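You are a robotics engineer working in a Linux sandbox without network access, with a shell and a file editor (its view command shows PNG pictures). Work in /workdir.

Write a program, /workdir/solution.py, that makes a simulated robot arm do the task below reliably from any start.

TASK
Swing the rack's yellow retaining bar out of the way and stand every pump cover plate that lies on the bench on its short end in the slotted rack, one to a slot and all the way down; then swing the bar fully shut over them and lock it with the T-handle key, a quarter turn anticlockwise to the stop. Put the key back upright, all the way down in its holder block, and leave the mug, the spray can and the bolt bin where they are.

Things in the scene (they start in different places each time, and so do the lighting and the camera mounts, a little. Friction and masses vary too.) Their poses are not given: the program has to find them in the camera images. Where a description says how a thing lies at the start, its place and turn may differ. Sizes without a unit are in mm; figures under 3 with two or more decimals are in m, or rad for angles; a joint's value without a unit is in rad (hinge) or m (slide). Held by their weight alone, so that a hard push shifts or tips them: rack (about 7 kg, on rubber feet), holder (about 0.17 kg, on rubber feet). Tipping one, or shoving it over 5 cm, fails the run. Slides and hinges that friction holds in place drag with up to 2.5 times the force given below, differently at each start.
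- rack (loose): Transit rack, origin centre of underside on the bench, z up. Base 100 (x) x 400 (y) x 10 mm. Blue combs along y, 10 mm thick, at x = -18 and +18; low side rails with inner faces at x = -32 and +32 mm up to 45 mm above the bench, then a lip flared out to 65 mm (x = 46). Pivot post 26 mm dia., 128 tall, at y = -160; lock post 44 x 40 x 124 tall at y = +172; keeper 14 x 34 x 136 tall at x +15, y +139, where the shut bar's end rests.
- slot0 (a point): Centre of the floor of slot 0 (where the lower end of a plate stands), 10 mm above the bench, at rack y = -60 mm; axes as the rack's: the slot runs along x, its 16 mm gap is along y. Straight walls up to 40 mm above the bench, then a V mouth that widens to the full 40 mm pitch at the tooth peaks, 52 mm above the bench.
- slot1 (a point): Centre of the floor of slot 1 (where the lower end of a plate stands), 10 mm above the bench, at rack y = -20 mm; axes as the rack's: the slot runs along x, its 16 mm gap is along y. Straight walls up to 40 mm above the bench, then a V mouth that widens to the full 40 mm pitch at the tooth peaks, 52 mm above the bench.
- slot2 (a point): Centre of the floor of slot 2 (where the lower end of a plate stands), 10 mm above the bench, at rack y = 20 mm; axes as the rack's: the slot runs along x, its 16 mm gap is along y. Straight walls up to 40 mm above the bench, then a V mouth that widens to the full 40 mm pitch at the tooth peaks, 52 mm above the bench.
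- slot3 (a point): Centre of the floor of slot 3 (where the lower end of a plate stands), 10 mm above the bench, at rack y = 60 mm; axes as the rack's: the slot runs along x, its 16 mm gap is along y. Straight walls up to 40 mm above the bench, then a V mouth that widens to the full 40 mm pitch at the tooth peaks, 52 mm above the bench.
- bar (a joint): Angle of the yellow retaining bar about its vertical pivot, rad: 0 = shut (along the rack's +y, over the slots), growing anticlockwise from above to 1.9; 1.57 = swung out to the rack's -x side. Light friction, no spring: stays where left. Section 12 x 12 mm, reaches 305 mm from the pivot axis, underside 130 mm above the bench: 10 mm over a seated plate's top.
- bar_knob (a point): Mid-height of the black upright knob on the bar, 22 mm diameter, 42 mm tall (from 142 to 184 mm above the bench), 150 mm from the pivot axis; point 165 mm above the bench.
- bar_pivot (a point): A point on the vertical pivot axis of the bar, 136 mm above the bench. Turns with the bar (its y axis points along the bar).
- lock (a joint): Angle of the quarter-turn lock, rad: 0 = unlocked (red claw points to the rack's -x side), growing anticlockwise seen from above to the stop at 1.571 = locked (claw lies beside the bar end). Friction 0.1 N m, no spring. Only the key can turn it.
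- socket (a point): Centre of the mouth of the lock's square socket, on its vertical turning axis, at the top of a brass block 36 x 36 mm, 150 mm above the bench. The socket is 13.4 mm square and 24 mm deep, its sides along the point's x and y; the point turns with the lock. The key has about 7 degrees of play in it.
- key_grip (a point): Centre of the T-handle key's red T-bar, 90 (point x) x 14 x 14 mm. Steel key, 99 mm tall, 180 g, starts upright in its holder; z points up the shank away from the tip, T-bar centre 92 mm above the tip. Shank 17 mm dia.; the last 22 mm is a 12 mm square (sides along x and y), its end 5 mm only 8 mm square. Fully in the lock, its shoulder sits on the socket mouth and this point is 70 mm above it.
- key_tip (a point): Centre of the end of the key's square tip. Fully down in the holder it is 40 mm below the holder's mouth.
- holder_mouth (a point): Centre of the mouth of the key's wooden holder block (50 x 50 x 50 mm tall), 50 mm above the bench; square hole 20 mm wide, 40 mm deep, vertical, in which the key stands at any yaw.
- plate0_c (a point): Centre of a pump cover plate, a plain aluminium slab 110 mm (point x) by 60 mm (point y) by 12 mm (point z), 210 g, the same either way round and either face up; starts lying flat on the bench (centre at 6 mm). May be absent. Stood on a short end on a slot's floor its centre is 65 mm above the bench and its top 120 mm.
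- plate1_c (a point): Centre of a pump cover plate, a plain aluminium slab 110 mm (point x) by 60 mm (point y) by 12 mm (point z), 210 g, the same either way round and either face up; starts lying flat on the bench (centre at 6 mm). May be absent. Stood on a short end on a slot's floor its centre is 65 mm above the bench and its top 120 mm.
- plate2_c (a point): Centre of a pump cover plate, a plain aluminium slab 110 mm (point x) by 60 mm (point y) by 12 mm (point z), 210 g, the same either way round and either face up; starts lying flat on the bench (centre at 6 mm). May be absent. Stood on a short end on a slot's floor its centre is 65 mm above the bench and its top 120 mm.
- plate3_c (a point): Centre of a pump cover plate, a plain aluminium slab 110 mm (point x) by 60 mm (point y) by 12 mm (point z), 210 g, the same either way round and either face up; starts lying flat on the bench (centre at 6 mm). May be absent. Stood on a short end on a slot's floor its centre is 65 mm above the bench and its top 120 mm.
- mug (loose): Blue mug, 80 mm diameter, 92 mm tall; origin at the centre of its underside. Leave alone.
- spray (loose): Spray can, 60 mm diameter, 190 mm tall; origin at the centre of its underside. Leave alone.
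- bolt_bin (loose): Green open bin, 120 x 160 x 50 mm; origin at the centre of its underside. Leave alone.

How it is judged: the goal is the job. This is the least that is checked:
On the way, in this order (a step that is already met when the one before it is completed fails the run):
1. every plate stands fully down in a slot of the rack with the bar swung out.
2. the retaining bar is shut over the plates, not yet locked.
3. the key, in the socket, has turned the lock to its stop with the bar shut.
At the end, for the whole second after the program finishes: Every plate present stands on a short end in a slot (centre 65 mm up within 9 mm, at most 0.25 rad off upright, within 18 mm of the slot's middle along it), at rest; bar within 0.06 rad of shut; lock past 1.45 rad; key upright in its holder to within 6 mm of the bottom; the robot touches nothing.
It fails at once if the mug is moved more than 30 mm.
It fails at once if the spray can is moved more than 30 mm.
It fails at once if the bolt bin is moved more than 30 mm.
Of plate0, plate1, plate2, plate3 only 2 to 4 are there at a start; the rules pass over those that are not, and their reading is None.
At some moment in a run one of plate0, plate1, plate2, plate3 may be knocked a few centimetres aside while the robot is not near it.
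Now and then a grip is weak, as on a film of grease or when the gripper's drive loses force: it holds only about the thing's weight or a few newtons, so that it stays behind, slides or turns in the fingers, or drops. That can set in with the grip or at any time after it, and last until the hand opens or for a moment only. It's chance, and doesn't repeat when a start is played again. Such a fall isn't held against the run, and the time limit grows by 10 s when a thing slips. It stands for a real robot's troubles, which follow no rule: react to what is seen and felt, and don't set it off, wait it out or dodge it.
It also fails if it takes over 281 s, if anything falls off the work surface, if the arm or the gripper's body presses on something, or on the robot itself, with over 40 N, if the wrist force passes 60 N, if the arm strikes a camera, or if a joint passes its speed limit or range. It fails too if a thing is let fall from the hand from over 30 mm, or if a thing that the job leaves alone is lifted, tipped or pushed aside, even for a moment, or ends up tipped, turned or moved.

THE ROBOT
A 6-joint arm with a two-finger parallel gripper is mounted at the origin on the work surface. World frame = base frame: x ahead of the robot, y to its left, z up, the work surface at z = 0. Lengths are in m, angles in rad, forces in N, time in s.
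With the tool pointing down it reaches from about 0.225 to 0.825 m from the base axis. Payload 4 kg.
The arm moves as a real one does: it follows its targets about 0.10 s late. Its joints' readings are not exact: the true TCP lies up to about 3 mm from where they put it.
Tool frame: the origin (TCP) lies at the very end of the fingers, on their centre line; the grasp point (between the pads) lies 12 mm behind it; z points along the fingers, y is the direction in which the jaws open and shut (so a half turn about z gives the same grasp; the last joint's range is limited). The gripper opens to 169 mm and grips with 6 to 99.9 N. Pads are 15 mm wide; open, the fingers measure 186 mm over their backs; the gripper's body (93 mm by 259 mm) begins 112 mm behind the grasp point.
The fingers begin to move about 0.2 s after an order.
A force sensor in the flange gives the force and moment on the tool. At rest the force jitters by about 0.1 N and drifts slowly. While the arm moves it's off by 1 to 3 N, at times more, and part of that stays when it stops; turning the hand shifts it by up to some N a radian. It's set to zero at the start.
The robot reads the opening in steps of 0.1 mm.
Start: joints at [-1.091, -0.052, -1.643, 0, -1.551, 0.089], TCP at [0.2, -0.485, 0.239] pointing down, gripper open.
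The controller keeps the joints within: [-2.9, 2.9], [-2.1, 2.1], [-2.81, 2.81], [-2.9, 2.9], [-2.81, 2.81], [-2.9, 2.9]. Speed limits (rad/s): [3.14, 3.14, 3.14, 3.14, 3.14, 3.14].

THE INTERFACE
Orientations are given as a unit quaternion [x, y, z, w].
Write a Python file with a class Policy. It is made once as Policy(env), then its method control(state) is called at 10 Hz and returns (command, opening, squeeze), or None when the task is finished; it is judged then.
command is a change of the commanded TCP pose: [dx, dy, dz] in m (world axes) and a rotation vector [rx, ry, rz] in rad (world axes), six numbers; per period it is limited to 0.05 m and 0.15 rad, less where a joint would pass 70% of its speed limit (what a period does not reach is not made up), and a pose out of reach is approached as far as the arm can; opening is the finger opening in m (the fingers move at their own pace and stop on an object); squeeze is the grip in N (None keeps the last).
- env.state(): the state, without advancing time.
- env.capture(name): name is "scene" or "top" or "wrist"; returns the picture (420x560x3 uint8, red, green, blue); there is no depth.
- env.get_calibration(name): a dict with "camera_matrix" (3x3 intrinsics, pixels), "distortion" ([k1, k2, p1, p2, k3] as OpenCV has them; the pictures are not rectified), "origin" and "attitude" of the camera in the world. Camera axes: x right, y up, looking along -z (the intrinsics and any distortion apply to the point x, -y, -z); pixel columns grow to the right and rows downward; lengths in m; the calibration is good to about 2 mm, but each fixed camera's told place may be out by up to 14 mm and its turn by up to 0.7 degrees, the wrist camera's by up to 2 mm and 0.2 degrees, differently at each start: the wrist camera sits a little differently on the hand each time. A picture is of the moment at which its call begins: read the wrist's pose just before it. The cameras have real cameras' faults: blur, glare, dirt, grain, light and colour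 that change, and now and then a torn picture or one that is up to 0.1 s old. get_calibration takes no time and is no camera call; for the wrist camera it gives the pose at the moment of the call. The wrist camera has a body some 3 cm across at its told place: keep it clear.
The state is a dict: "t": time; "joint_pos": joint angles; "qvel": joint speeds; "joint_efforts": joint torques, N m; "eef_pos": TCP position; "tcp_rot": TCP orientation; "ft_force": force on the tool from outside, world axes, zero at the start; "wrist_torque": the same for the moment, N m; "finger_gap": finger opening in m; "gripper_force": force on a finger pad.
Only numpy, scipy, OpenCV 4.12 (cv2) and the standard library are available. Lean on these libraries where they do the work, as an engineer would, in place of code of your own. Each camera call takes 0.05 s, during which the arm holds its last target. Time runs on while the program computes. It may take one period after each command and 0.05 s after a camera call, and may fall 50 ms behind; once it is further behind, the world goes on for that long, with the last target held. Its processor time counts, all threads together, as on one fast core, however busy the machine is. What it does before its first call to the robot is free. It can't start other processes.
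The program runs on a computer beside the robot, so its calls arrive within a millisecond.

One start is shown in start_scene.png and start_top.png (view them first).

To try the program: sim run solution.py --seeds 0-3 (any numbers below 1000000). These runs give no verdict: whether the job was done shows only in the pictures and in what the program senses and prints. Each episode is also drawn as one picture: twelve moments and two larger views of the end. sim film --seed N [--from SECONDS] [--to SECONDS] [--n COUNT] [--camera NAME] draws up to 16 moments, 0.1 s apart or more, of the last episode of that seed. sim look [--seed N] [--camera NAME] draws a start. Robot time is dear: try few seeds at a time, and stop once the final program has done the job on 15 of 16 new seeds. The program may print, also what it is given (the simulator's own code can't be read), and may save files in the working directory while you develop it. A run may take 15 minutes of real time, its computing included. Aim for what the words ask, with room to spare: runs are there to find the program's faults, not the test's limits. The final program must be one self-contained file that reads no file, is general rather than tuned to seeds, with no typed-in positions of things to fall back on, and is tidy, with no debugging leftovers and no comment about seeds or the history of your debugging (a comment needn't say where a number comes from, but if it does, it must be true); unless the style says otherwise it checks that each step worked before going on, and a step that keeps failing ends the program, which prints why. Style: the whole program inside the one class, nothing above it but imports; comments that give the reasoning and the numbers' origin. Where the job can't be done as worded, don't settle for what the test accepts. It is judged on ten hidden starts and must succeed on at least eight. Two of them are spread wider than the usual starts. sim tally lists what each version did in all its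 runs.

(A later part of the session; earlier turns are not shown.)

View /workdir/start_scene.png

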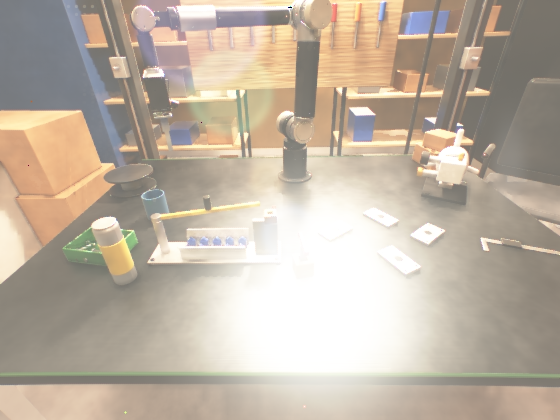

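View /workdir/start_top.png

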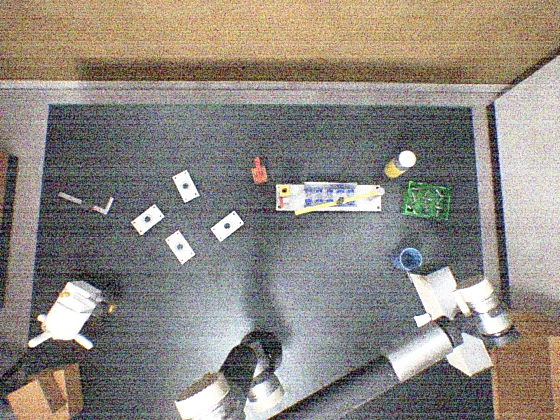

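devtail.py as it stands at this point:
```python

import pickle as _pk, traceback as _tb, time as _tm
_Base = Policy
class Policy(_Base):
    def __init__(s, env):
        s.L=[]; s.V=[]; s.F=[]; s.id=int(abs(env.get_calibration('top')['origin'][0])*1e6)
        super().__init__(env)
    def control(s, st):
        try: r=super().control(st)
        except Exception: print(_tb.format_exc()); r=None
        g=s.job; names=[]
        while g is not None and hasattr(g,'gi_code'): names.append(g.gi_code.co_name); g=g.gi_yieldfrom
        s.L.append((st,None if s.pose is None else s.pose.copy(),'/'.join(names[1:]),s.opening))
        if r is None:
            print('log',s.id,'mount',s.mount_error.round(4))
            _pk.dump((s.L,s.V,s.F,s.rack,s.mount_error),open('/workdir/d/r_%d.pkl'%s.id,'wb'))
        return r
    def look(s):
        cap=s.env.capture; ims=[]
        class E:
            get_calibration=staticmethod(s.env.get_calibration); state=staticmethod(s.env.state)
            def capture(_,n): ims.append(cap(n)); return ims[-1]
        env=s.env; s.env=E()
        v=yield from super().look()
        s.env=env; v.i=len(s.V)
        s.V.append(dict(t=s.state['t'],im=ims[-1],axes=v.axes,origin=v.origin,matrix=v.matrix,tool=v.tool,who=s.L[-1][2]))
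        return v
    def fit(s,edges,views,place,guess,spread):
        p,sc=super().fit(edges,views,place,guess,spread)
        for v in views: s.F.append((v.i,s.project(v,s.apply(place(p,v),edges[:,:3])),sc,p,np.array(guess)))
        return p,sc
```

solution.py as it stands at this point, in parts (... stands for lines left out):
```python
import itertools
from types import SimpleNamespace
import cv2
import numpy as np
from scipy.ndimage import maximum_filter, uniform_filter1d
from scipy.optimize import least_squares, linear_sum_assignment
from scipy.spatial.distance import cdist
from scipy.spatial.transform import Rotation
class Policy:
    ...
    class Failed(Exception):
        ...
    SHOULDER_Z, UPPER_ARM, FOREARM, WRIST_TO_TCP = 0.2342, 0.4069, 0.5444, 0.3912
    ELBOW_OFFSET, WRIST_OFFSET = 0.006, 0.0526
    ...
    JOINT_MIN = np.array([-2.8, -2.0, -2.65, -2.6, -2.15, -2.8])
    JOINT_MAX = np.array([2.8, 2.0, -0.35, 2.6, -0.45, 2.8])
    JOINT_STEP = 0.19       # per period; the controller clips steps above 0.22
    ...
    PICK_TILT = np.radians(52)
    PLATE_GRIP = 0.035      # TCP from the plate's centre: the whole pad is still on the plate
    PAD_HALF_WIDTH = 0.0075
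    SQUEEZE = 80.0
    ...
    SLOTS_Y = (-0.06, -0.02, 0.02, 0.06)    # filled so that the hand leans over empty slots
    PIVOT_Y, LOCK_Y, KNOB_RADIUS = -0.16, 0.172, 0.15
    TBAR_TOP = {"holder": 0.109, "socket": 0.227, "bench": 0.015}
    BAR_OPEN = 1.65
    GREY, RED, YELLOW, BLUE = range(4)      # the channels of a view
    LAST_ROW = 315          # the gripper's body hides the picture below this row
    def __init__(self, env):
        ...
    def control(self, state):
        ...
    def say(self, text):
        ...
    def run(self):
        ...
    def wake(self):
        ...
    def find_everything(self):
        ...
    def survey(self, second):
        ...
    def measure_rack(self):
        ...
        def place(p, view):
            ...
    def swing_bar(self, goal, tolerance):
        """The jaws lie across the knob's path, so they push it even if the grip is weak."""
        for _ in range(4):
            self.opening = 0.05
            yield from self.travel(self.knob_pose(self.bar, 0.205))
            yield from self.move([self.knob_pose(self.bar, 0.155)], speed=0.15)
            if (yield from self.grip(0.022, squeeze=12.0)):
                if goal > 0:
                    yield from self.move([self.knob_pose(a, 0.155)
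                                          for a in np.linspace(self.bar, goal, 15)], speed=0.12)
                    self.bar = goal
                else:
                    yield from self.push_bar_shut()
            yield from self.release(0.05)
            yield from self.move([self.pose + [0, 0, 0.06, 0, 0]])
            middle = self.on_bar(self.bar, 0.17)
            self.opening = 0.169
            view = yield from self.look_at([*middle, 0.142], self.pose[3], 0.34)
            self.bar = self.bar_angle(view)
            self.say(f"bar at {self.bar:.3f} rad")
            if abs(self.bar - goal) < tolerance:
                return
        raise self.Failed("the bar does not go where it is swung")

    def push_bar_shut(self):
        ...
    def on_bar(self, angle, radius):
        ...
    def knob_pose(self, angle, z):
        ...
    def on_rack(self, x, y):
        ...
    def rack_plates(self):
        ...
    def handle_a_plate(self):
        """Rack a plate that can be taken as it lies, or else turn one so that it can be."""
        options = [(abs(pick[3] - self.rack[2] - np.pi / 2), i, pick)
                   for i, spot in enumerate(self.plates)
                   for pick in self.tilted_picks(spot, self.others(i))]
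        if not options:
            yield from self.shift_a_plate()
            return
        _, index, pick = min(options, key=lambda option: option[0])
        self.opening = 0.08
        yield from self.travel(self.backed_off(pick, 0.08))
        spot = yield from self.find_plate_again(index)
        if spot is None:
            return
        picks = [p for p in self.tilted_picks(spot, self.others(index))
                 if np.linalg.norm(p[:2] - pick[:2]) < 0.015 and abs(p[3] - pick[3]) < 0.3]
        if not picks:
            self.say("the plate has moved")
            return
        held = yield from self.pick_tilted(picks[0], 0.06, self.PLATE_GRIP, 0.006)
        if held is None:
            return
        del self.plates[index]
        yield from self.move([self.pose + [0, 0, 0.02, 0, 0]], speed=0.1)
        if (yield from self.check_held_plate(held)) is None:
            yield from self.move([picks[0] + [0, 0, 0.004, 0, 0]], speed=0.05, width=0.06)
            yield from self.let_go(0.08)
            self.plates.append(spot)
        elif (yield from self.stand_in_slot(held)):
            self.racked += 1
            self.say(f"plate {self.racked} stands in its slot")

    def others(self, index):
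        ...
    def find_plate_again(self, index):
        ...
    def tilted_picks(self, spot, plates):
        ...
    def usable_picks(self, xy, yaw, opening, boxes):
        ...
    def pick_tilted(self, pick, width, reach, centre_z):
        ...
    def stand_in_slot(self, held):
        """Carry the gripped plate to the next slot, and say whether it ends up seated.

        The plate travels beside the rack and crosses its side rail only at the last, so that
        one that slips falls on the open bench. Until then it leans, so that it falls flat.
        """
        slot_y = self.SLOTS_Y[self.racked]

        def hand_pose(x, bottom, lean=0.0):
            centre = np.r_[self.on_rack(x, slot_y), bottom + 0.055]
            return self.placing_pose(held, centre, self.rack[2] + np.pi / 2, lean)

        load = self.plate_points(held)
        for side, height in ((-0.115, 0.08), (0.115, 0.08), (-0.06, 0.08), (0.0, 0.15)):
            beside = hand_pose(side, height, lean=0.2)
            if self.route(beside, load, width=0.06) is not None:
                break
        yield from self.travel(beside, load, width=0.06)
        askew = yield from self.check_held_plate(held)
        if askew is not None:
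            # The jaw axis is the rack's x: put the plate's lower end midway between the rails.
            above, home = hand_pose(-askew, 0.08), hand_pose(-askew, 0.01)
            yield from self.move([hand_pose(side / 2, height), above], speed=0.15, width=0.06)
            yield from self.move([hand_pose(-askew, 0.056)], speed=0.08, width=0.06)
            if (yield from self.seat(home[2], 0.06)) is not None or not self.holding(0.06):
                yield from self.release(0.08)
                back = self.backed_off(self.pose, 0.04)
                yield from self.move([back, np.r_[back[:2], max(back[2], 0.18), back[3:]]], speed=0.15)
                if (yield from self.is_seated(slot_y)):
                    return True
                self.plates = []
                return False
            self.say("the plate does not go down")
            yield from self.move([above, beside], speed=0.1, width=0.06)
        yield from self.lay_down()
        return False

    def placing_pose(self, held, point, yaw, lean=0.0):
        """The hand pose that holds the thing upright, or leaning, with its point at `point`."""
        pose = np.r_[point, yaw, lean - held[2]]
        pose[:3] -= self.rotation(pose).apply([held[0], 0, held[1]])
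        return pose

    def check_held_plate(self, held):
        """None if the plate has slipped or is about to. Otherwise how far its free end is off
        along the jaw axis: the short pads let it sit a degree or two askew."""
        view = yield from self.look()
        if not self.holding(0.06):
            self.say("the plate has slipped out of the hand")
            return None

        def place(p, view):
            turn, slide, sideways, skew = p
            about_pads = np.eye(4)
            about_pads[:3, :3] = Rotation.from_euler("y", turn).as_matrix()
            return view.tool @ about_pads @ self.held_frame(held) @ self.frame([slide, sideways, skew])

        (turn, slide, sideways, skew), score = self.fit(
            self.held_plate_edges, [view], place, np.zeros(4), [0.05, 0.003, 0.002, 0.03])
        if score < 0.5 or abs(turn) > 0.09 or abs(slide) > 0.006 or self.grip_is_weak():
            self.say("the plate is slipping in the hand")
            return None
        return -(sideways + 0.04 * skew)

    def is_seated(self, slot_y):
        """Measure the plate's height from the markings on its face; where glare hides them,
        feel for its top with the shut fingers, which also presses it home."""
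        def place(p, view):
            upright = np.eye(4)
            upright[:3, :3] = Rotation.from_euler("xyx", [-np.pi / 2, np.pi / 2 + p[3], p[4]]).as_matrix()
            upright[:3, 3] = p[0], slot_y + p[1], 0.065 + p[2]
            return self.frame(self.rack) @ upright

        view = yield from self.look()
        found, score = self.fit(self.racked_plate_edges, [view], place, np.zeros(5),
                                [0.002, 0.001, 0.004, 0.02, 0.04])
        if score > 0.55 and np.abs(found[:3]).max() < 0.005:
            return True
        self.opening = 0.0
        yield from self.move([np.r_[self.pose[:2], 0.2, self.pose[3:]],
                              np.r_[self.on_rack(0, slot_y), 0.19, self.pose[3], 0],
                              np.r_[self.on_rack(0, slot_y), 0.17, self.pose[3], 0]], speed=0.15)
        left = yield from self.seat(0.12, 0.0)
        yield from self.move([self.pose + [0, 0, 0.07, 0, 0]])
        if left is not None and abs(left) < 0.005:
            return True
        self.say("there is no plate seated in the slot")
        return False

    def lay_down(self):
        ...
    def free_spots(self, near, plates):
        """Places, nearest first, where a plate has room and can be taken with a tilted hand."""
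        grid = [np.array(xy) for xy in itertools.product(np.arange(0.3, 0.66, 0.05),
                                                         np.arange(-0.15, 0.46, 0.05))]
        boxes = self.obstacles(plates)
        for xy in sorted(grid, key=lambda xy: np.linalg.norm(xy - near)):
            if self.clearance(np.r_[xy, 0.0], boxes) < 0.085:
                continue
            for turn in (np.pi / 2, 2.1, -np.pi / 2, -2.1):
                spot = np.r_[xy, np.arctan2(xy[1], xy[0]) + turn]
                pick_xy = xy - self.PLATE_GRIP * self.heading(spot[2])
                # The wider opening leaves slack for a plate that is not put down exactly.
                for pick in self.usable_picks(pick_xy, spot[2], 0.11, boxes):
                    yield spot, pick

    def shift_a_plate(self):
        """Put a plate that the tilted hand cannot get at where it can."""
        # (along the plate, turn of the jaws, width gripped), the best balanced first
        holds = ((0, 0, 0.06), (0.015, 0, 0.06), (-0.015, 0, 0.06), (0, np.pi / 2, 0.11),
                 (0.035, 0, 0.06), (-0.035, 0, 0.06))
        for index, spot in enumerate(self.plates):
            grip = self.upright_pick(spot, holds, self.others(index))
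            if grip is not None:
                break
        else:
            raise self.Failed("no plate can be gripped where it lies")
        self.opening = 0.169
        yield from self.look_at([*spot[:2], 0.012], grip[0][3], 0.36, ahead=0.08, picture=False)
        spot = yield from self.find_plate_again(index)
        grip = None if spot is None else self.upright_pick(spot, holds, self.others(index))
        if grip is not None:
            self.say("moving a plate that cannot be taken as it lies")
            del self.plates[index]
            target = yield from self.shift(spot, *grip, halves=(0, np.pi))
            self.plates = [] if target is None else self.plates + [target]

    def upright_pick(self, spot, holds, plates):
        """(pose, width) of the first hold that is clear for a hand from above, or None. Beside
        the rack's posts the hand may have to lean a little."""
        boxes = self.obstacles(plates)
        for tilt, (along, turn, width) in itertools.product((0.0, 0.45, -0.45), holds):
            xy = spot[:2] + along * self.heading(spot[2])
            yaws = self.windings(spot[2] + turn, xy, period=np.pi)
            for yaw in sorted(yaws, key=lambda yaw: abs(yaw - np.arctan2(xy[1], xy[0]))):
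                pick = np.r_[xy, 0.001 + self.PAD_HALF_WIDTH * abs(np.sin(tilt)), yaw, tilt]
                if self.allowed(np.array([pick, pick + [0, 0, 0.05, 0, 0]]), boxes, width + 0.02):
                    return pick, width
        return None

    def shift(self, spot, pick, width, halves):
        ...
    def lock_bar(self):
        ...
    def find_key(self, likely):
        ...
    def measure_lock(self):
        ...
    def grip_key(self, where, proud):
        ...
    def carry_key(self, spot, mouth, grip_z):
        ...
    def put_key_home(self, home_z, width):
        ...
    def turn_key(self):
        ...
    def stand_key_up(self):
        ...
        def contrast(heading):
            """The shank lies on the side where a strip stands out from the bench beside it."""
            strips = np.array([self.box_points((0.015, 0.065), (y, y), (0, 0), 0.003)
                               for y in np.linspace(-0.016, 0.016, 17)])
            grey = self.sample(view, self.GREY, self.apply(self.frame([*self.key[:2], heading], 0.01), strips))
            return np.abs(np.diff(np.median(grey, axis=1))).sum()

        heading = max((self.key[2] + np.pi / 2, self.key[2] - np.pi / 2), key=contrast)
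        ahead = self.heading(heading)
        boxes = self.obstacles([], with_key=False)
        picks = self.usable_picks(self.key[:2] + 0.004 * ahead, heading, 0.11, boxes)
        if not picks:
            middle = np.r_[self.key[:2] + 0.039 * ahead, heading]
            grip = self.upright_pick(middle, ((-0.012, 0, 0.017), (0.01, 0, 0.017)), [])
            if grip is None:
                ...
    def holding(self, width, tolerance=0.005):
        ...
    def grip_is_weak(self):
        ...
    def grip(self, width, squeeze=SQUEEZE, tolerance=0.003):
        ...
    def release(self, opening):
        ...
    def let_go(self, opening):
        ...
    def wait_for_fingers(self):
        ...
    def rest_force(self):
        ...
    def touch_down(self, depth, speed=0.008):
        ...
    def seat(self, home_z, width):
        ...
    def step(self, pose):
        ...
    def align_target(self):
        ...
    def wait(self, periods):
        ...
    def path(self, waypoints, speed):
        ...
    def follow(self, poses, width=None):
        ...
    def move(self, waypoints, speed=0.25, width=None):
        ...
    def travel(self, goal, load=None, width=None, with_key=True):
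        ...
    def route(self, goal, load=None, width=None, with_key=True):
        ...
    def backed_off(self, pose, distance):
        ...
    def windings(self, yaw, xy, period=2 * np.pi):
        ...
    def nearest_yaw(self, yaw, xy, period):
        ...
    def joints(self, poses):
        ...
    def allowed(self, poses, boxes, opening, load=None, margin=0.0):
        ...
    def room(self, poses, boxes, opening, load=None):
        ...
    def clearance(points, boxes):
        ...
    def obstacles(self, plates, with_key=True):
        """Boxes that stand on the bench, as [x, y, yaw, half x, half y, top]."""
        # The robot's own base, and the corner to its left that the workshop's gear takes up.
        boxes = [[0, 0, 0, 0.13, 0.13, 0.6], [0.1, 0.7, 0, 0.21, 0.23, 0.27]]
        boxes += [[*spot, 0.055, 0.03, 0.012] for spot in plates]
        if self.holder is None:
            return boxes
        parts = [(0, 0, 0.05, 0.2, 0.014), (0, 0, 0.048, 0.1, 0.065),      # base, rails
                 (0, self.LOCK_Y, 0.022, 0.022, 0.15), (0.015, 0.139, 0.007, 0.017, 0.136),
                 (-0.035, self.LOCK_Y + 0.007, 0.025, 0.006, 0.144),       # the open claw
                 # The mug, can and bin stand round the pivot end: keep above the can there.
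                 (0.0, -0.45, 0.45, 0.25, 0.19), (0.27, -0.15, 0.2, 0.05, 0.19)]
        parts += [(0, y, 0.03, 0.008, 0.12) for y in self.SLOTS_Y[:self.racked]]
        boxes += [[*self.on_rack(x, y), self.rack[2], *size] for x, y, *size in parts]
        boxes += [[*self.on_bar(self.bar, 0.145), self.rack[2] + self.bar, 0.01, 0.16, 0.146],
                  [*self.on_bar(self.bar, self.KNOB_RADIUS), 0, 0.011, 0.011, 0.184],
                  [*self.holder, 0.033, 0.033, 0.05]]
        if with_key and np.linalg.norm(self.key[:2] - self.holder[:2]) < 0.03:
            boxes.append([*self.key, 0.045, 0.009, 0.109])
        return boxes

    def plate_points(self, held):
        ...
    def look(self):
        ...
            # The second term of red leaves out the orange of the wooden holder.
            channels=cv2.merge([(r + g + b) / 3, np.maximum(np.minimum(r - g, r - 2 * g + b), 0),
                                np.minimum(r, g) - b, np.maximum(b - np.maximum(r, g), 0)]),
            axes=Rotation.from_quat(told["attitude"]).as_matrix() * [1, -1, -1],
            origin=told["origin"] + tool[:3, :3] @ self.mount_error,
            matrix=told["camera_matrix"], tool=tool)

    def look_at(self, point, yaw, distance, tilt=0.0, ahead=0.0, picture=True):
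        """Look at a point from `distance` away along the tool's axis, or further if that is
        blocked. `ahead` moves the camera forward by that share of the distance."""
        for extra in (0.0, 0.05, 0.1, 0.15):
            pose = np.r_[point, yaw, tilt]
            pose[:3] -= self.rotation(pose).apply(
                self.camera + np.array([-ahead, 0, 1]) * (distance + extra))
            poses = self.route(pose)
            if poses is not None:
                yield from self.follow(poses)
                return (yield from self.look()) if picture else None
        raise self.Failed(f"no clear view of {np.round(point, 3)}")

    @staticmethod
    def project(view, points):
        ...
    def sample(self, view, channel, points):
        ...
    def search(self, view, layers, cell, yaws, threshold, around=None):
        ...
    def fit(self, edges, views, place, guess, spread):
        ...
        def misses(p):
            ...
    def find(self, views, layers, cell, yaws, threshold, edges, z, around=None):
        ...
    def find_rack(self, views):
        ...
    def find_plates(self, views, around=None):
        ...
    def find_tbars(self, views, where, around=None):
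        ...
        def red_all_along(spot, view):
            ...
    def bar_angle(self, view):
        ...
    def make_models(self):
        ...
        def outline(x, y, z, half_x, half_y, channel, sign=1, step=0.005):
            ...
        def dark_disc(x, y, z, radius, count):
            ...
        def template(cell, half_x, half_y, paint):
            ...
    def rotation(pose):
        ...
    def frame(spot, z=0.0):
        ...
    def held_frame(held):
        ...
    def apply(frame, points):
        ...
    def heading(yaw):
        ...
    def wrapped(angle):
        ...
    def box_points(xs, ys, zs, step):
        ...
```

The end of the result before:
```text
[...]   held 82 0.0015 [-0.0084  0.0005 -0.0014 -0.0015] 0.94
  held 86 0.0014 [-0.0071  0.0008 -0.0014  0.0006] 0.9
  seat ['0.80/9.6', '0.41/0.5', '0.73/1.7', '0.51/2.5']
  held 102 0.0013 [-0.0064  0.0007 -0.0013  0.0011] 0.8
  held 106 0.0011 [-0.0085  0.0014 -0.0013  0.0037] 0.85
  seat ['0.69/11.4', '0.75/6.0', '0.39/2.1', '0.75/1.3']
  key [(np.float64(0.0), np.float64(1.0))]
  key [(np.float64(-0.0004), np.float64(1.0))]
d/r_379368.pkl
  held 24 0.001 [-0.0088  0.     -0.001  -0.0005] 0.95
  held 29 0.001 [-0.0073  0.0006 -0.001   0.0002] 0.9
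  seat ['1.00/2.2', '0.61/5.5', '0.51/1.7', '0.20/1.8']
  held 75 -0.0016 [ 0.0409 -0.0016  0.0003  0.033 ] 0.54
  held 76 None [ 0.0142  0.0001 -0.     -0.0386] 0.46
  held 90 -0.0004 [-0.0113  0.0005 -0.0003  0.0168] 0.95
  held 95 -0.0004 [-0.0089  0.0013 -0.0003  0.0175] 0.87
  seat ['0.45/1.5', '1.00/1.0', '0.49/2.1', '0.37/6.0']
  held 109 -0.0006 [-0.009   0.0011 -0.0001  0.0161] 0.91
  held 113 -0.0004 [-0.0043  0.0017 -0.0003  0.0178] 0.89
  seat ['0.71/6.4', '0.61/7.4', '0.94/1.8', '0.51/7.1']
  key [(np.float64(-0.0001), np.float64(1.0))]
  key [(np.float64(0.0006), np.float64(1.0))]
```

```bash
cd /workdir; python3 - <<'E'
exec(open('ed.py').read())
between("    def check_held_plate","    def is_seated",'''    def check_held_plate(self, held, most):
        """How the plate sits in the hand now, and how far its free end is off along the jaw
        axis (the short pads let it sit a degree or two askew). None if it is gone, if the grip
        is failing, or if its free end has slipped by more than `most`."""
        view = yield from self.look()
        if not self.holding(0.06):
            self.say("the plate has slipped out of the hand")
            return None

        def slipped(turn, slide):
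            x, z = held[:2] + slide * np.array([np.sin(held[2]), np.cos(held[2])])
            c, s = np.cos(turn), np.sin(turn)
            return np.array([c * x + s * z, c * z - s * x, held[2] + turn])

        def place(p, view):
            return view.tool @ self.held_frame(slipped(*p[:2])) @ self.frame([0, *p[2:]])

        (turn, slide, sideways, skew), score = max(
            (self.fit(self.held_plate_edges, [view], place, [turn, 0, 0, 0], [0.05, 0.003, 0.002, 0.03])
             for turn in (0.0, -0.08)), key=lambda result: result[1])
        if score < 0.64 or np.hypot(0.09 * turn, slide) > most or self.grip_is_weak():
            self.say("the plate is slipping in the hand")
            return None
        return slipped(turn, slide), -(sideways + 0.04 * skew)

''')
rep("self.check_held_plate(held)) is None","self.check_held_plate(held, most=0.007)) is None")
rep('''        askew = yield from self.check_held_plate(held)
        if askew is not None:
''','''        seen = yield from self.check_held_plate(held, most=0.014)
        if seen is not None:
            held, askew = seen
''')
rep("score > 0.55 and np.abs(found[:3]).max() < 0.005","score > 0.68 and np.abs(found[:3]).max() < 0.004")
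save()
E
cat > mock.py <<'E'
import numpy as np,sys,collections,traceback
from solution import Policy
from scipy.spatial.transform import Rotation as R
from multiprocessing import Pool
class M(Policy):
    def __init__(s,seed,fallen):
        g=s.g=np.random.default_rng(seed); super().__init__(None); s.fallen=fallen;s.msgs=[]
        s.T=np.array([g.uniform(.39,.71),g.uniform(-.32,-.02),g.uniform(-.35,.35)])
        s.rack=s.T; rb=[[*s.T,.05,.2,1]]
        while True:
            k=np.array([g.uniform(.5,.77),g.uniform(-.12,.2),g.uniform(-.9,.9)])
            if s.clearance(np.r_[k[:2],0],rb)>.05 and np.hypot(*k[:2])<.79: break
        s.K=k; s.P=[]; n=g.integers(2,5)
        pts=s.box_points((-.055,.055),(-.03,.03),(0,0),.01)
        while len(s.P)<n:
            p=np.array([g.uniform(.32,.74),g.uniform(.04,.52),g.uniform(0,3.14)])
            if np.hypot(*p[:2])<.8 and s.clearance(s.apply(s.frame(p),pts),rb+[[*k,.03,.03,1],[0.1, 0.7, 0, 0.21, 0.23, 0.27]]+[[*q,.055,.03,1] for q in s.P]).min()>.015: s.P.append(p)
        s.rack=None; s.camera=np.array([.0727,.0235,-.224]); s.n=0; s.qs=[]; s.rounds=0
        s.state=dict(t=0,eef_pos=np.array([.2,-.485,.239]),ft_force=np.zeros(3))
    def say(s,t): s.msgs.append(t)
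    def wake(s): s.pose=np.array([.2,-.485,.239,-1.18,0])
    def align_target(s): pass
    def step(s,p):
        s.pose=p.copy(); s.state['eef_pos']=p[:3].copy(); s.qs.append(p.copy()); return 0
    def look(s): yield from s.wait(6)
    def find_rack(s,v): return s.T
    def find_tbars(s,v,w,around=None): return [s.key if w=='bench' else s.K]
    def find_plates(s,v,around=None):
        if around is not None: return list(s.plates)
        return list(s.P) if s.racked==0 else []
    def fit(s,e,v,pl,g,sp): return np.array(g,float),1.
    def bar_angle(s,v): return s.bar if s.racked or s.bar>1 else .3
    def holding(s,w,tolerance=0): return True
    def grip_is_weak(s): return False
    def wait_for_fingers(s): yield from s.wait(5)
    def touch_down(s,d,speed=0):
        yield from s.wait(12); yield s.step(s.pose-[0,0,.004,0,0]); return s.pose[2]
    def seat(s,z,w):
        yield from s.move([np.r_[s.pose[:2],z,s.pose[3:]]],speed=.013); return 0.
    def turn_key(s):
        yield from s.move([s.pose+[0,0,0,2.1,0]]); yield from s.move([s.pose-[0,0,0,.4,0]]); s.locked=True
    def measure_lock(s):
        c=s.on_rack(0,s.LOCK_Y); yield from s.look_at([*c,.15],s.nearest_yaw(s.rack[2],c,np.pi/2),.29)
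        return np.r_[c,s.rack[2]],1.57*hasattr(s,'locked')
    def sample(s,v,c,p): return np.random.default_rng(int(abs(p.sum())*1e3)).normal(size=p.shape[:2])*(1+100*((p[...,:2].mean((0,1))-s.key[:2])@s.heading(s.KH)>0))
    def shift(s,spot,pick,w,halves):
        t=yield from super().shift(spot,pick,w,halves)
        if len(halves)==1: s.KH=t[2]; s.key=np.r_[t[:2]-.039*s.heading(t[2]),t[2]+np.pi/2]
        return t
    def find_key(s,likely):
        if s.fallen==1:
            s.fallen=2; g=s.g
            while True:
                u=g.uniform(); xy=u*s.holder[:2]+(1-u)*s.on_rack(0,.172)+g.normal(0,.06,2); h=g.uniform(-3.14,3.14)
                pts=s.apply(s.frame([*xy,h]),np.array([[0,.045,0],[0,-.045,0],[0,0,0],[.045,0,0],[.09,0,0]]))
                if s.clearance(pts,[[*s.T,.05,.2,1],[*s.K,.025,.025,1]]).min()>.01: break
            s.KH=h; s.key=np.r_[xy,h+np.pi/2]; likely='bench'
        if likely=='bench':
            yield from s.survey(False); return 'bench',0.
        s.key=s.K
        yield from s.look_at([*s.K[:2],.109],s.nearest_yaw(s.K[2],s.K[:2],np.pi),.29); return 'holder',0.
def one(a):
    m=M(*a); res='ok'
    try:
        for _ in m.job: pass
    except Policy.Failed as e:
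        res=str(e)[:14]+' @'+'/'.join(f.name for f in traceback.extract_tb(e.__traceback__)[-3:]); m.msgs.append(str(e))
    q=m.joints(np.array(m.qs)); lim=np.array([2.9,2.1,2.81,2.9,2.81,2.9])
    if res=='ok' and ((np.abs(q)>lim-.02).any() or np.abs(np.diff(q,axis=0)).max()>.21 or q[:,4].max()>-.3): res='joint %s %.2f %.2f'%(np.abs(q).max(0).round(2),np.abs(np.diff(q,axis=0)).max(),q[:,4].max())
    return a[0],res,len(m.qs)/10,m.T.round(2),m.K.round(2),m.msgs[-1],sum('moving' in x for x in m.msgs)
if __name__=='__main__':
    with Pool(4) as p: r=p.map(one,[(i,int(sys.argv[2])) for i in range(int(sys.argv[1]))])
    print(collections.Counter(x[1] for x in r)); t=[x[2] for x in r if x[1]=='ok']; print(np.percentile(t,[50,90,100]),np.mean([x[-1] for x in r]))
    for x in [x for x in r if x[1]!='ok'][:25]: print(*x)
E
time OMP_NUM_THREADS=1 python3 mock.py 200 0
```

```text
Counter({'ok': 192, 'no clear view  @run/swing_bar/look_at': 5, 'no clear view  @find_everything/measure_rack/look_at': 1, 'no clear way f @lock_bar/carry_key/travel': 1, 'no clear way f @rack_plates/handle_a_plate/travel': 1})
[131.65 155.4  166.3 ] 1.83
34 no clear view  @run/swing_bar/look_at 15.0 [ 0.39 -0.06 -0.18] [0.68 0.03 0.52] no clear view of [ 0.193 -0.199  0.142] 0
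53 no clear view  @run/swing_bar/look_at 15.1 [ 0.39 -0.1  -0.12] [ 0.75 -0.09  0.3 ] no clear view of [ 0.205 -0.257  0.142] 0
106 no clear view  @find_everything/measure_rack/look_at 8.5 [ 0.7  -0.31 -0.26] [ 0.63  0.19 -0.65] no clear view of [ 0.704 -0.308  0.   ] 0
126 no clear view  @run/swing_bar/look_at 15.0 [ 0.39 -0.04 -0.3 ] [ 0.76 -0.08 -0.72] no clear view of [ 0.178 -0.152  0.142] 0
150 no clear view  @run/swing_bar/look_at 15.0 [ 0.39 -0.04  0.2 ] [0.59 0.1  0.42] no clear view of [ 0.26  -0.244  0.142] 0
170 no clear way f @lock_bar/carry_key/travel 122.6 [ 0.64 -0.03  0.25] [ 0.76 -0.06  0.85] no clear way from [0.599 0.134 0.275 1.951 0.   ] to [ 0.76  -0.06   0.161 -0.719  0.   ] 2
171 no clear view  @run/swing_bar/look_at 15.1 [ 0.42 -0.09  0.03] [0.57 0.14 0.09] no clear view of [ 0.259 -0.271  0.142] 0
173 no clear way f @rack_plates/handle_a_plate/travel 16.5 [ 0.41 -0.17 -0.15] [ 0.63 -0.01  0.24] no clear way from [ 0.147 -0.285  0.258 -0.075  0.   ] to [0.511 0.45  0.056 2.971 0.908] 0

real	0m20.838s
user	1m13.966s
sys	0m0.891s
```

```bash
cd /workdir; python3 - <<'E'
exec(open('ed.py').read())
between("    def look_at(","            poses = self.route(pose)",'''    def look_at(self, point, yaw, distance, tilt=0.0, ahead=0.0, picture=True):
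        """Look at a point from `distance` away along the tool's axis, with the camera forward of
        it by the share `ahead` of that. If that pose cannot be had, one near it will do."""
        for further, forward, lean in ((0, 0, 0), (0.05, 0, 0), (0, 0, 0.2), (0, 0, -0.2), (-0.06, 0, 0),
                                       (0.1, 0, 0), (0, 0.1, -0.3), (0.15, 0, 0), (0, -0.1, 0.3)):
            pose = np.r_[point, yaw, tilt + lean]
            pose[:3] -= self.rotation(pose).apply(
                self.camera + np.array([-ahead - forward, 0, 1]) * (distance + further))
''')
rep("self.pose[3], 0.34)","self.pose[3], 0.36, ahead=0.2)")
save()
E
OMP_NUM_THREADS=1 python3 mock.py 500 0;  OMP_NUM_THREADS=1 python3 mock.py 200 1
```

```text
Counter({'ok': 495, 'no clear way f @lock_bar/grip_key/travel': 3, 'no clear way f @run/swing_bar/travel': 1, 'no clear way f @lock_bar/carry_key/travel': 1})
[132.3  155.36 168.9 ] 1.922
126 no clear way f @run/swing_bar/travel 127.6 [ 0.39 -0.04 -0.3 ] [ 0.76 -0.08 -0.72] no clear way from [ 0.417  0.043  0.18   1.267 -0.663] to [ 0.198 -0.157  0.205 -0.225  0.   ] 4
170 no clear way f @lock_bar/carry_key/travel 122.6 [ 0.64 -0.03  0.25] [ 0.76 -0.06  0.85] no clear way from [0.599 0.134 0.275 1.951 0.   ] to [ 0.76  -0.06   0.161 -0.719  0.   ] 2
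323 no clear way f @lock_bar/grip_key/travel 85.9 [ 0.48 -0.07  0.33] [ 0.7  -0.08  0.38] no clear way from [0.347 0.092 0.216 0.332 0.   ] to [ 0.701 -0.081  0.132  0.376  0.   ] 1
338 no clear way f @lock_bar/grip_key/travel 79.5 [ 0.63 -0.03 -0.01] [ 0.73 -0.1   0.34] no clear way from [ 0.56   0.162  0.216 -0.013  0.   ] to [ 0.733 -0.099  0.132  0.343  0.   ] 1
339 no clear way f @lock_bar/grip_key/travel 143.2 [ 0.48 -0.05  0.3 ] [ 0.73 -0.06  0.15] no clear way from [0.357 0.116 0.216 0.299 0.   ] to [ 0.731 -0.059  0.132  0.149  0.   ] 4
Counter({'ok': 158, 'the fallen key @run/lock_bar/stand_key_up': 40, 'no clear way f @run/swing_bar/travel': 1, 'no clear way f @lock_bar/carry_key/travel': 1})
[169.45 192.67 205.8 ] 1.92
1 the fallen key @run/lock_bar/stand_key_up 97.4 [ 0.55 -0.03 -0.25] [ 0.76 -0.02 -0.14] the fallen key cannot be gripped where it lies 2
7 the fallen key @run/lock_bar/stand_key_up 137.9 [ 0.59 -0.05  0.19] [0.65 0.2  0.53] the fallen key cannot be gripped where it lies 3
15 the fallen key @run/lock_bar/stand_key_up 116.1 [ 0.61 -0.08 -0.11] [ 0.51  0.06 -0.64] the fallen key cannot be gripped where it lies 1
20 the fallen key @run/lock_bar/stand_key_up 96.6 [ 0.48 -0.18 -0.26] [ 0.64  0.01 -0.77] the fallen key cannot be gripped where it lies 2
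22 the fallen key @run/lock_bar/stand_key_up 79.9 [ 0.51 -0.26 -0.29] [0.68 0.03 0.88] the fallen key cannot be gripped where it lies 0
24 the fallen key @run/lock_bar/stand_key_up 104.5 [ 0.5  -0.2   0.05] [0.64 0.06 0.13] the fallen key cannot be gripped where it lies 1
31 the fallen key @run/lock_bar/stand_key_up 89.7 [ 0.68 -0.3   0.12] [ 0.63  0.1  -0.83] the fallen key cannot be gripped where it lies 1
35 the fallen key @run/lock_bar/stand_key_up 112.3 [ 0.5  -0.18  0.3 ] [ 0.76 -0.09 -0.9 ] the fallen key cannot be gripped where it lies 2
40 the fallen key @run/lock_bar/stand_key_up 117.6 [ 0.62 -0.11  0.31] [ 0.72 -0.07 -0.65] the fallen key cannot be gripped where it lies 2
45 the fallen key @run/lock_bar/stand_key_up 111.8 [ 0.57 -0.16  0.18] [0.72 0.04 0.5 ] the fallen key cannot be gripped where it lies 2
51 the fallen key @run/lock_bar/stand_key_up 100.4 [ 0.69 -0.23 -0.17] [ 0.56  0.13 -0.51] the fallen key cannot be gripped where it lies 0
59 the fallen key @run/lock_bar/stand_key_up 147.1 [ 0.58 -0.07 -0.27] [ 0.5   0.19 -0.71] the fallen key cannot be gripped where it lies 4
62 the fallen key @run/lock_bar/stand_key_up 96.7 [ 0.58 -0.1   0.2 ] [0.64 0.16 0.59] the fallen key cannot be gripped where it lies 0
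64 the fallen key @run/lock_bar/stand_key_up 121.7 [ 0.69 -0.16 -0.3 ] [ 0.59  0.15 -0.75] the fallen key cannot be gripped where it lies 3
67 the fallen key @run/lock_bar/stand_key_up 148.9 [ 0.52 -0.28  0.01] [ 0.58  0.07 -0.12] the fallen key cannot be gripped where it lies 4
78 the fallen key @run/lock_bar/stand_key_up 109.9 [ 0.52 -0.05  0.01] [ 0.73 -0.    0.13] the fallen key cannot be gripped where it lies 2
79 the fallen key @run/lock_bar/stand_key_up 98.4 [ 0.68 -0.3   0.3 ] [ 0.51 -0.09 -0.67] the fallen key cannot be gripped where it lies 2
82 the fallen key @run/lock_bar/stand_key_up 104.9 [ 0.71 -0.06 -0.2 ] [ 0.56 -0.02  0.81] the fallen key cannot be gripped where it lies 1
84 the fallen key @run/lock_bar/stand_key_up 108.6 [ 0.62 -0.05  0.17] [ 0.74 -0.05  0.42] the fallen key cannot be gripped where it lies 1
91 the fallen key @run/lock_bar/stand_key_up 131.4 [ 0.48 -0.05  0.22] [0.58 0.15 0.73] the fallen key cannot be gripped where it lies 2
97 the fallen key @run/lock_bar/stand_key_up 96.3 [ 0.61 -0.19  0.01] [ 0.76 -0.06  0.44] the fallen key cannot be gripped where it lies 2
98 the fallen key @run/lock_bar/stand_key_up 109.8 [ 0.69 -0.06 -0.3 ] [ 0.58 -0.09 -0.27] the fallen key cannot be gripped where it lies 2
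101 the fallen key @run/lock_bar/stand_key_up 98.5 [ 0.69 -0.21  0.2 ] [0.56 0.14 0.33] the fallen key cannot be gripped where it lies 2
102 the fallen key @run/lock_bar/stand_key_up 115.0 [ 0.44 -0.14  0.23] [ 0.58  0.1  -0.07] the fallen key cannot be gripped where it lies 2
104 the fallen key @run/lock_bar/stand_key_up 85.0 [ 0.66 -0.11 -0.2 ] [0.53 0.   0.46] the fallen key cannot be gripped where it lies 1
```

```bash
cd /workdir; python3 - <<'E'
exec(open('ed.py').read())
rep("        for side, height in ((-0.115, 0.08), (0.115, 0.08), (-0.06, 0.08), (0.0, 0.15)):",
    "        # 105 mm up, the plate's lower end would clear even a mug standing beside the rack.\n        for side, height in ((-0.115, 0.105), (-0.07, 0.105), (0.0, 0.15)):")
rep("[hand_pose(side / 2, height), above]","[hand_pose(side / 3, height), above]")
rep("(0.27, -0.15, 0.2, 0.05, 0.19)]","(0.27, -0.17, 0.2, 0.03, 0.19)]")
rep('''        boxes = self.obstacles(plates)
        for xy in sorted(grid''','''        # Nothing is put down at the rack's pivot half, where the mug may stand.
        boxes = self.obstacles(plates) + [[*self.on_rack(0, -0.12), self.rack[2], 0.45, 0.1, 0.1]]
        for xy in sorted(grid''')
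rep('''        # (along the plate, turn of the jaws, width gripped), the best balanced first
        holds = ((0, 0, 0.06), (0.015, 0, 0.06), (-0.015, 0, 0.06), (0, np.pi / 2, 0.11),
                 (0.035, 0, 0.06), (-0.035, 0, 0.06))
''','''        holds = ((0, 0, 0, 0.06), (0.015, 0, 0, 0.06), (-0.015, 0, 0, 0.06), (0, 0, np.pi / 2, 0.11),
                 (0.035, 0, 0, 0.06), (-0.035, 0, 0, 0.06))
''')
rep('''        """(pose, width) of the first hold that is clear for a hand from above, or None. Beside
        the rack's posts the hand may have to lean a little."""''','''        """(pose, width) of the first hold that is clear for a hand from above, or None. A hold
        is (x, y, yaw, width) in the thing's frame; list the best balanced first. Beside the
        rack's posts the hand may have to lean."""''')
rep('''(along, turn, width) in itertools.product((0.0, 0.45, -0.45), holds):
            xy = spot[:2] + along * self.heading(spot[2])''','''(x, y, turn, width) in itertools.product((0.0, 0.4, -0.4, 0.75, -0.75), holds):
            xy = (self.frame(spot) @ [x, y, 0, 1])[:2]''')
rep('''            grip = self.upright_pick(middle, ((-0.012, 0, 0.017), (0.01, 0, 0.017)), [])
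''','''            holds = ((-0.012, 0, 0, 0.017), (0.01, 0, 0, 0.017), (-0.039, 0, 0, 0.09),   # shank, T-bar
                     (-0.039, 0.03, np.pi / 2, 0.014), (-0.039, -0.03, np.pi / 2, 0.014))
            grip = self.upright_pick(middle, holds, [])
''')
save()
s=open('devtail.py').read()
s=s.replace("        if r is None:\n","""        path='/'.join(names)
        for f in FAULTS.get(s.id,[]):
            if r is None or len(f)>3 and f[3]<=0: continue
            if len(f)>3: f[3]-=1; r=(r[0],st['finger_gap']+.004,r[2]) if f[2]=='drop' else (r[0],r[1],6.)
            elif f[0] in path:
                f[1]-=1
                if f[1]<=0: f.append(3 if f[2]=='drop' else 25); s.say('FORCED '+f[2]+' in '+path)
        if r is None:
""")
open('devtail.py','w').write(s)
E
cat > dev.sh <<'E'
#!/bin/bash
cat solution.py devtail.py > dev.py; echo "FAULTS=${2:-dict()}" >> dev.py; sim run dev.py --seeds $1 | grep -v -e drawn -e printed:
E
OMP_NUM_THREADS=1 python3 mock.py 200 1 | head -2
./dev.sh 9,11,15,18 "{361216:[['stand_in_slot/travel',15,'drop'],['carry_key/travel',6,'drop']],348385:[['stand_in_slot/check_held',2,'drop']],357595:[['carry_key/travel',4,'drop']],368655:[['stand_in_slot/travel',4,'weak'],['turn_key',15,'drop']]}"
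```

```text
Counter({'ok': 197, 'no clear way f @find_key/survey/travel': 1, 'the fallen key @run/lock_bar/stand_key_up': 1, 'no clear way f @run/swing_bar/travel': 1})
[168.   192.78 206.  ] 1.92
seed 9: ran (209.03 s, 2.13 s of it while the program computed)
  peaks (forces smoothed over 0.04 s; joint_speed as a share of its limit): {'wrist_N': 11.39, 'joint_speed': 0.5}
      10.2 s  rack at [ 0.437 -0.268  0.108], key at [ 0.593 -0.065  0.322], 2 plates
      16.6 s  bar at 1.645 rad
      25.8 s  FORCED drop in run/rack_plates/handle_a_plate/stand_in_slot/travel/follow
      26.8 s  the plate has slipped out of the hand
      34.9 s  moving a plate that cannot be taken as it lies
      38.5 s  it has slipped out of the hand
      47.5 s  moving a plate that cannot be taken as it lies
      51.1 s  it has slipped out of the hand
      60.2 s  moving a plate that cannot be taken as it lies
      84.2 s  plate 1 stands in its slot
      85.8 s  moving a plate that cannot be taken as it lies
     114.8 s  plate 2 stands in its slot
     130.5 s  bar at 0.005 rad
     134.0 s  lock at 0.16 rad
     138.2 s  FORCED drop in run/lock_bar/carry_key/travel/follow
     138.9 s  the key has slipped
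     147.8 s  the key lies on the bench
     163.1 s  the key lies on the bench
     181.7 s  lock at 0.15 rad
     207.6 s  lock at 1.56 rad
     207.6 s  done
    log 361216 mount [-0.0001 -0.0007 -0.0002]
seed 11: ran (167.92 s, 2.58 s of it while the program computed)
  peaks (forces smoothed over 0.04 s; joint_speed as a share of its limit): {'wrist_N': 10.68, 'joint_speed': 0.51}
      10.0 s  rack at [ 0.47  -0.182 -0.192], key at [ 0.604 -0.043  2.771], 4 plates
      16.4 s  bar at 1.635 rad
      26.0 s  FORCED drop in run/rack_plates/handle_a_plate/stand_in_slot/check_held_plate/look/look/wait
      35.5 s  there is no plate seated in the slot
      66.7 s  plate 1 stands in its slot
      68.4 s  moving a plate that cannot be taken as it lies
      82.7 s  the plate is slipping in the hand
     101.9 s  plate 2 stands in its slot
     103.4 s  moving a plate that cannot be taken as it lies
     124.4 s  the plate is slipping in the hand
     166.4 s  plate 3 stands in its slot
     166.4 s  giving up: no plate can be gripped where it lies
    log 348385 mount [ 0.0025 -0.0019 -0.0012]
seed 15: ran (185.15 s, 1.2 s of it while the program computed)
  peaks (forces smoothed over 0.04 s; joint_speed as a share of its limit): {'wrist_N': 14.91, 'joint_speed': 0.54}
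      10.0 s  rack at [ 0.657 -0.162 -0.184], key at [ 0.575  0.027 -0.072], 2 plates
      16.2 s  bar at 1.645 rad
      33.5 s  plate 1 stands in its slot
      36.1 s  moving a plate that cannot be taken as it lies
      62.0 s  plate 2 stands in its slot
      77.1 s  bar at 0.005 rad
      80.4 s  lock at 0.02 rad
      83.9 s  FORCED drop in run/lock_bar/carry_key/travel/follow
      84.6 s  the key has slipped
      93.5 s  the key lies on the bench
     112.3 s  lock at 0.02 rad
     144.0 s  lock at 0.02 rad
     183.7 s  lock at 1.57 rad
     183.7 s  done
    log 357595 mount [0.0022 0.002  0.0003]
seed 18: ran (181.74 s, 1.34 s of it while the program computed)
  peaks (forces smoothed over 0.04 s; joint_speed as a share of its limit): {'wrist_N': 16.2, 'joint_speed': 0.5}
       9.5 s  rack at [ 0.457 -0.06  -0.172], key at [0.596 0.079 0.128], 3 plates
      16.2 s  bar at 1.645 rad
      23.8 s  the plate is slipping in the hand
      30.8 s  FORCED weak in run/rack_plates/handle_a_plate/stand_in_slot/travel/follow
      34.0 s  the plate is slipping in the hand
      80.2 s  plate 1 stands in its slot
      82.0 s  moving a plate that cannot be taken as it lies
     109.1 s  plate 2 stands in its slot
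     110.5 s  moving a plate that cannot be taken as it lies
     136.6 s  plate 3 stands in its slot
     151.3 s  bar at 0.005 rad
     154.7 s  lock at 0.03 rad
     164.1 s  FORCED drop in run/lock_bar/turn_key
     180.3 s  lock at 1.56 rad
     180.3 s  done
    log 368655 mount [ 0.0021 -0.0004  0.0003]
4 run
```

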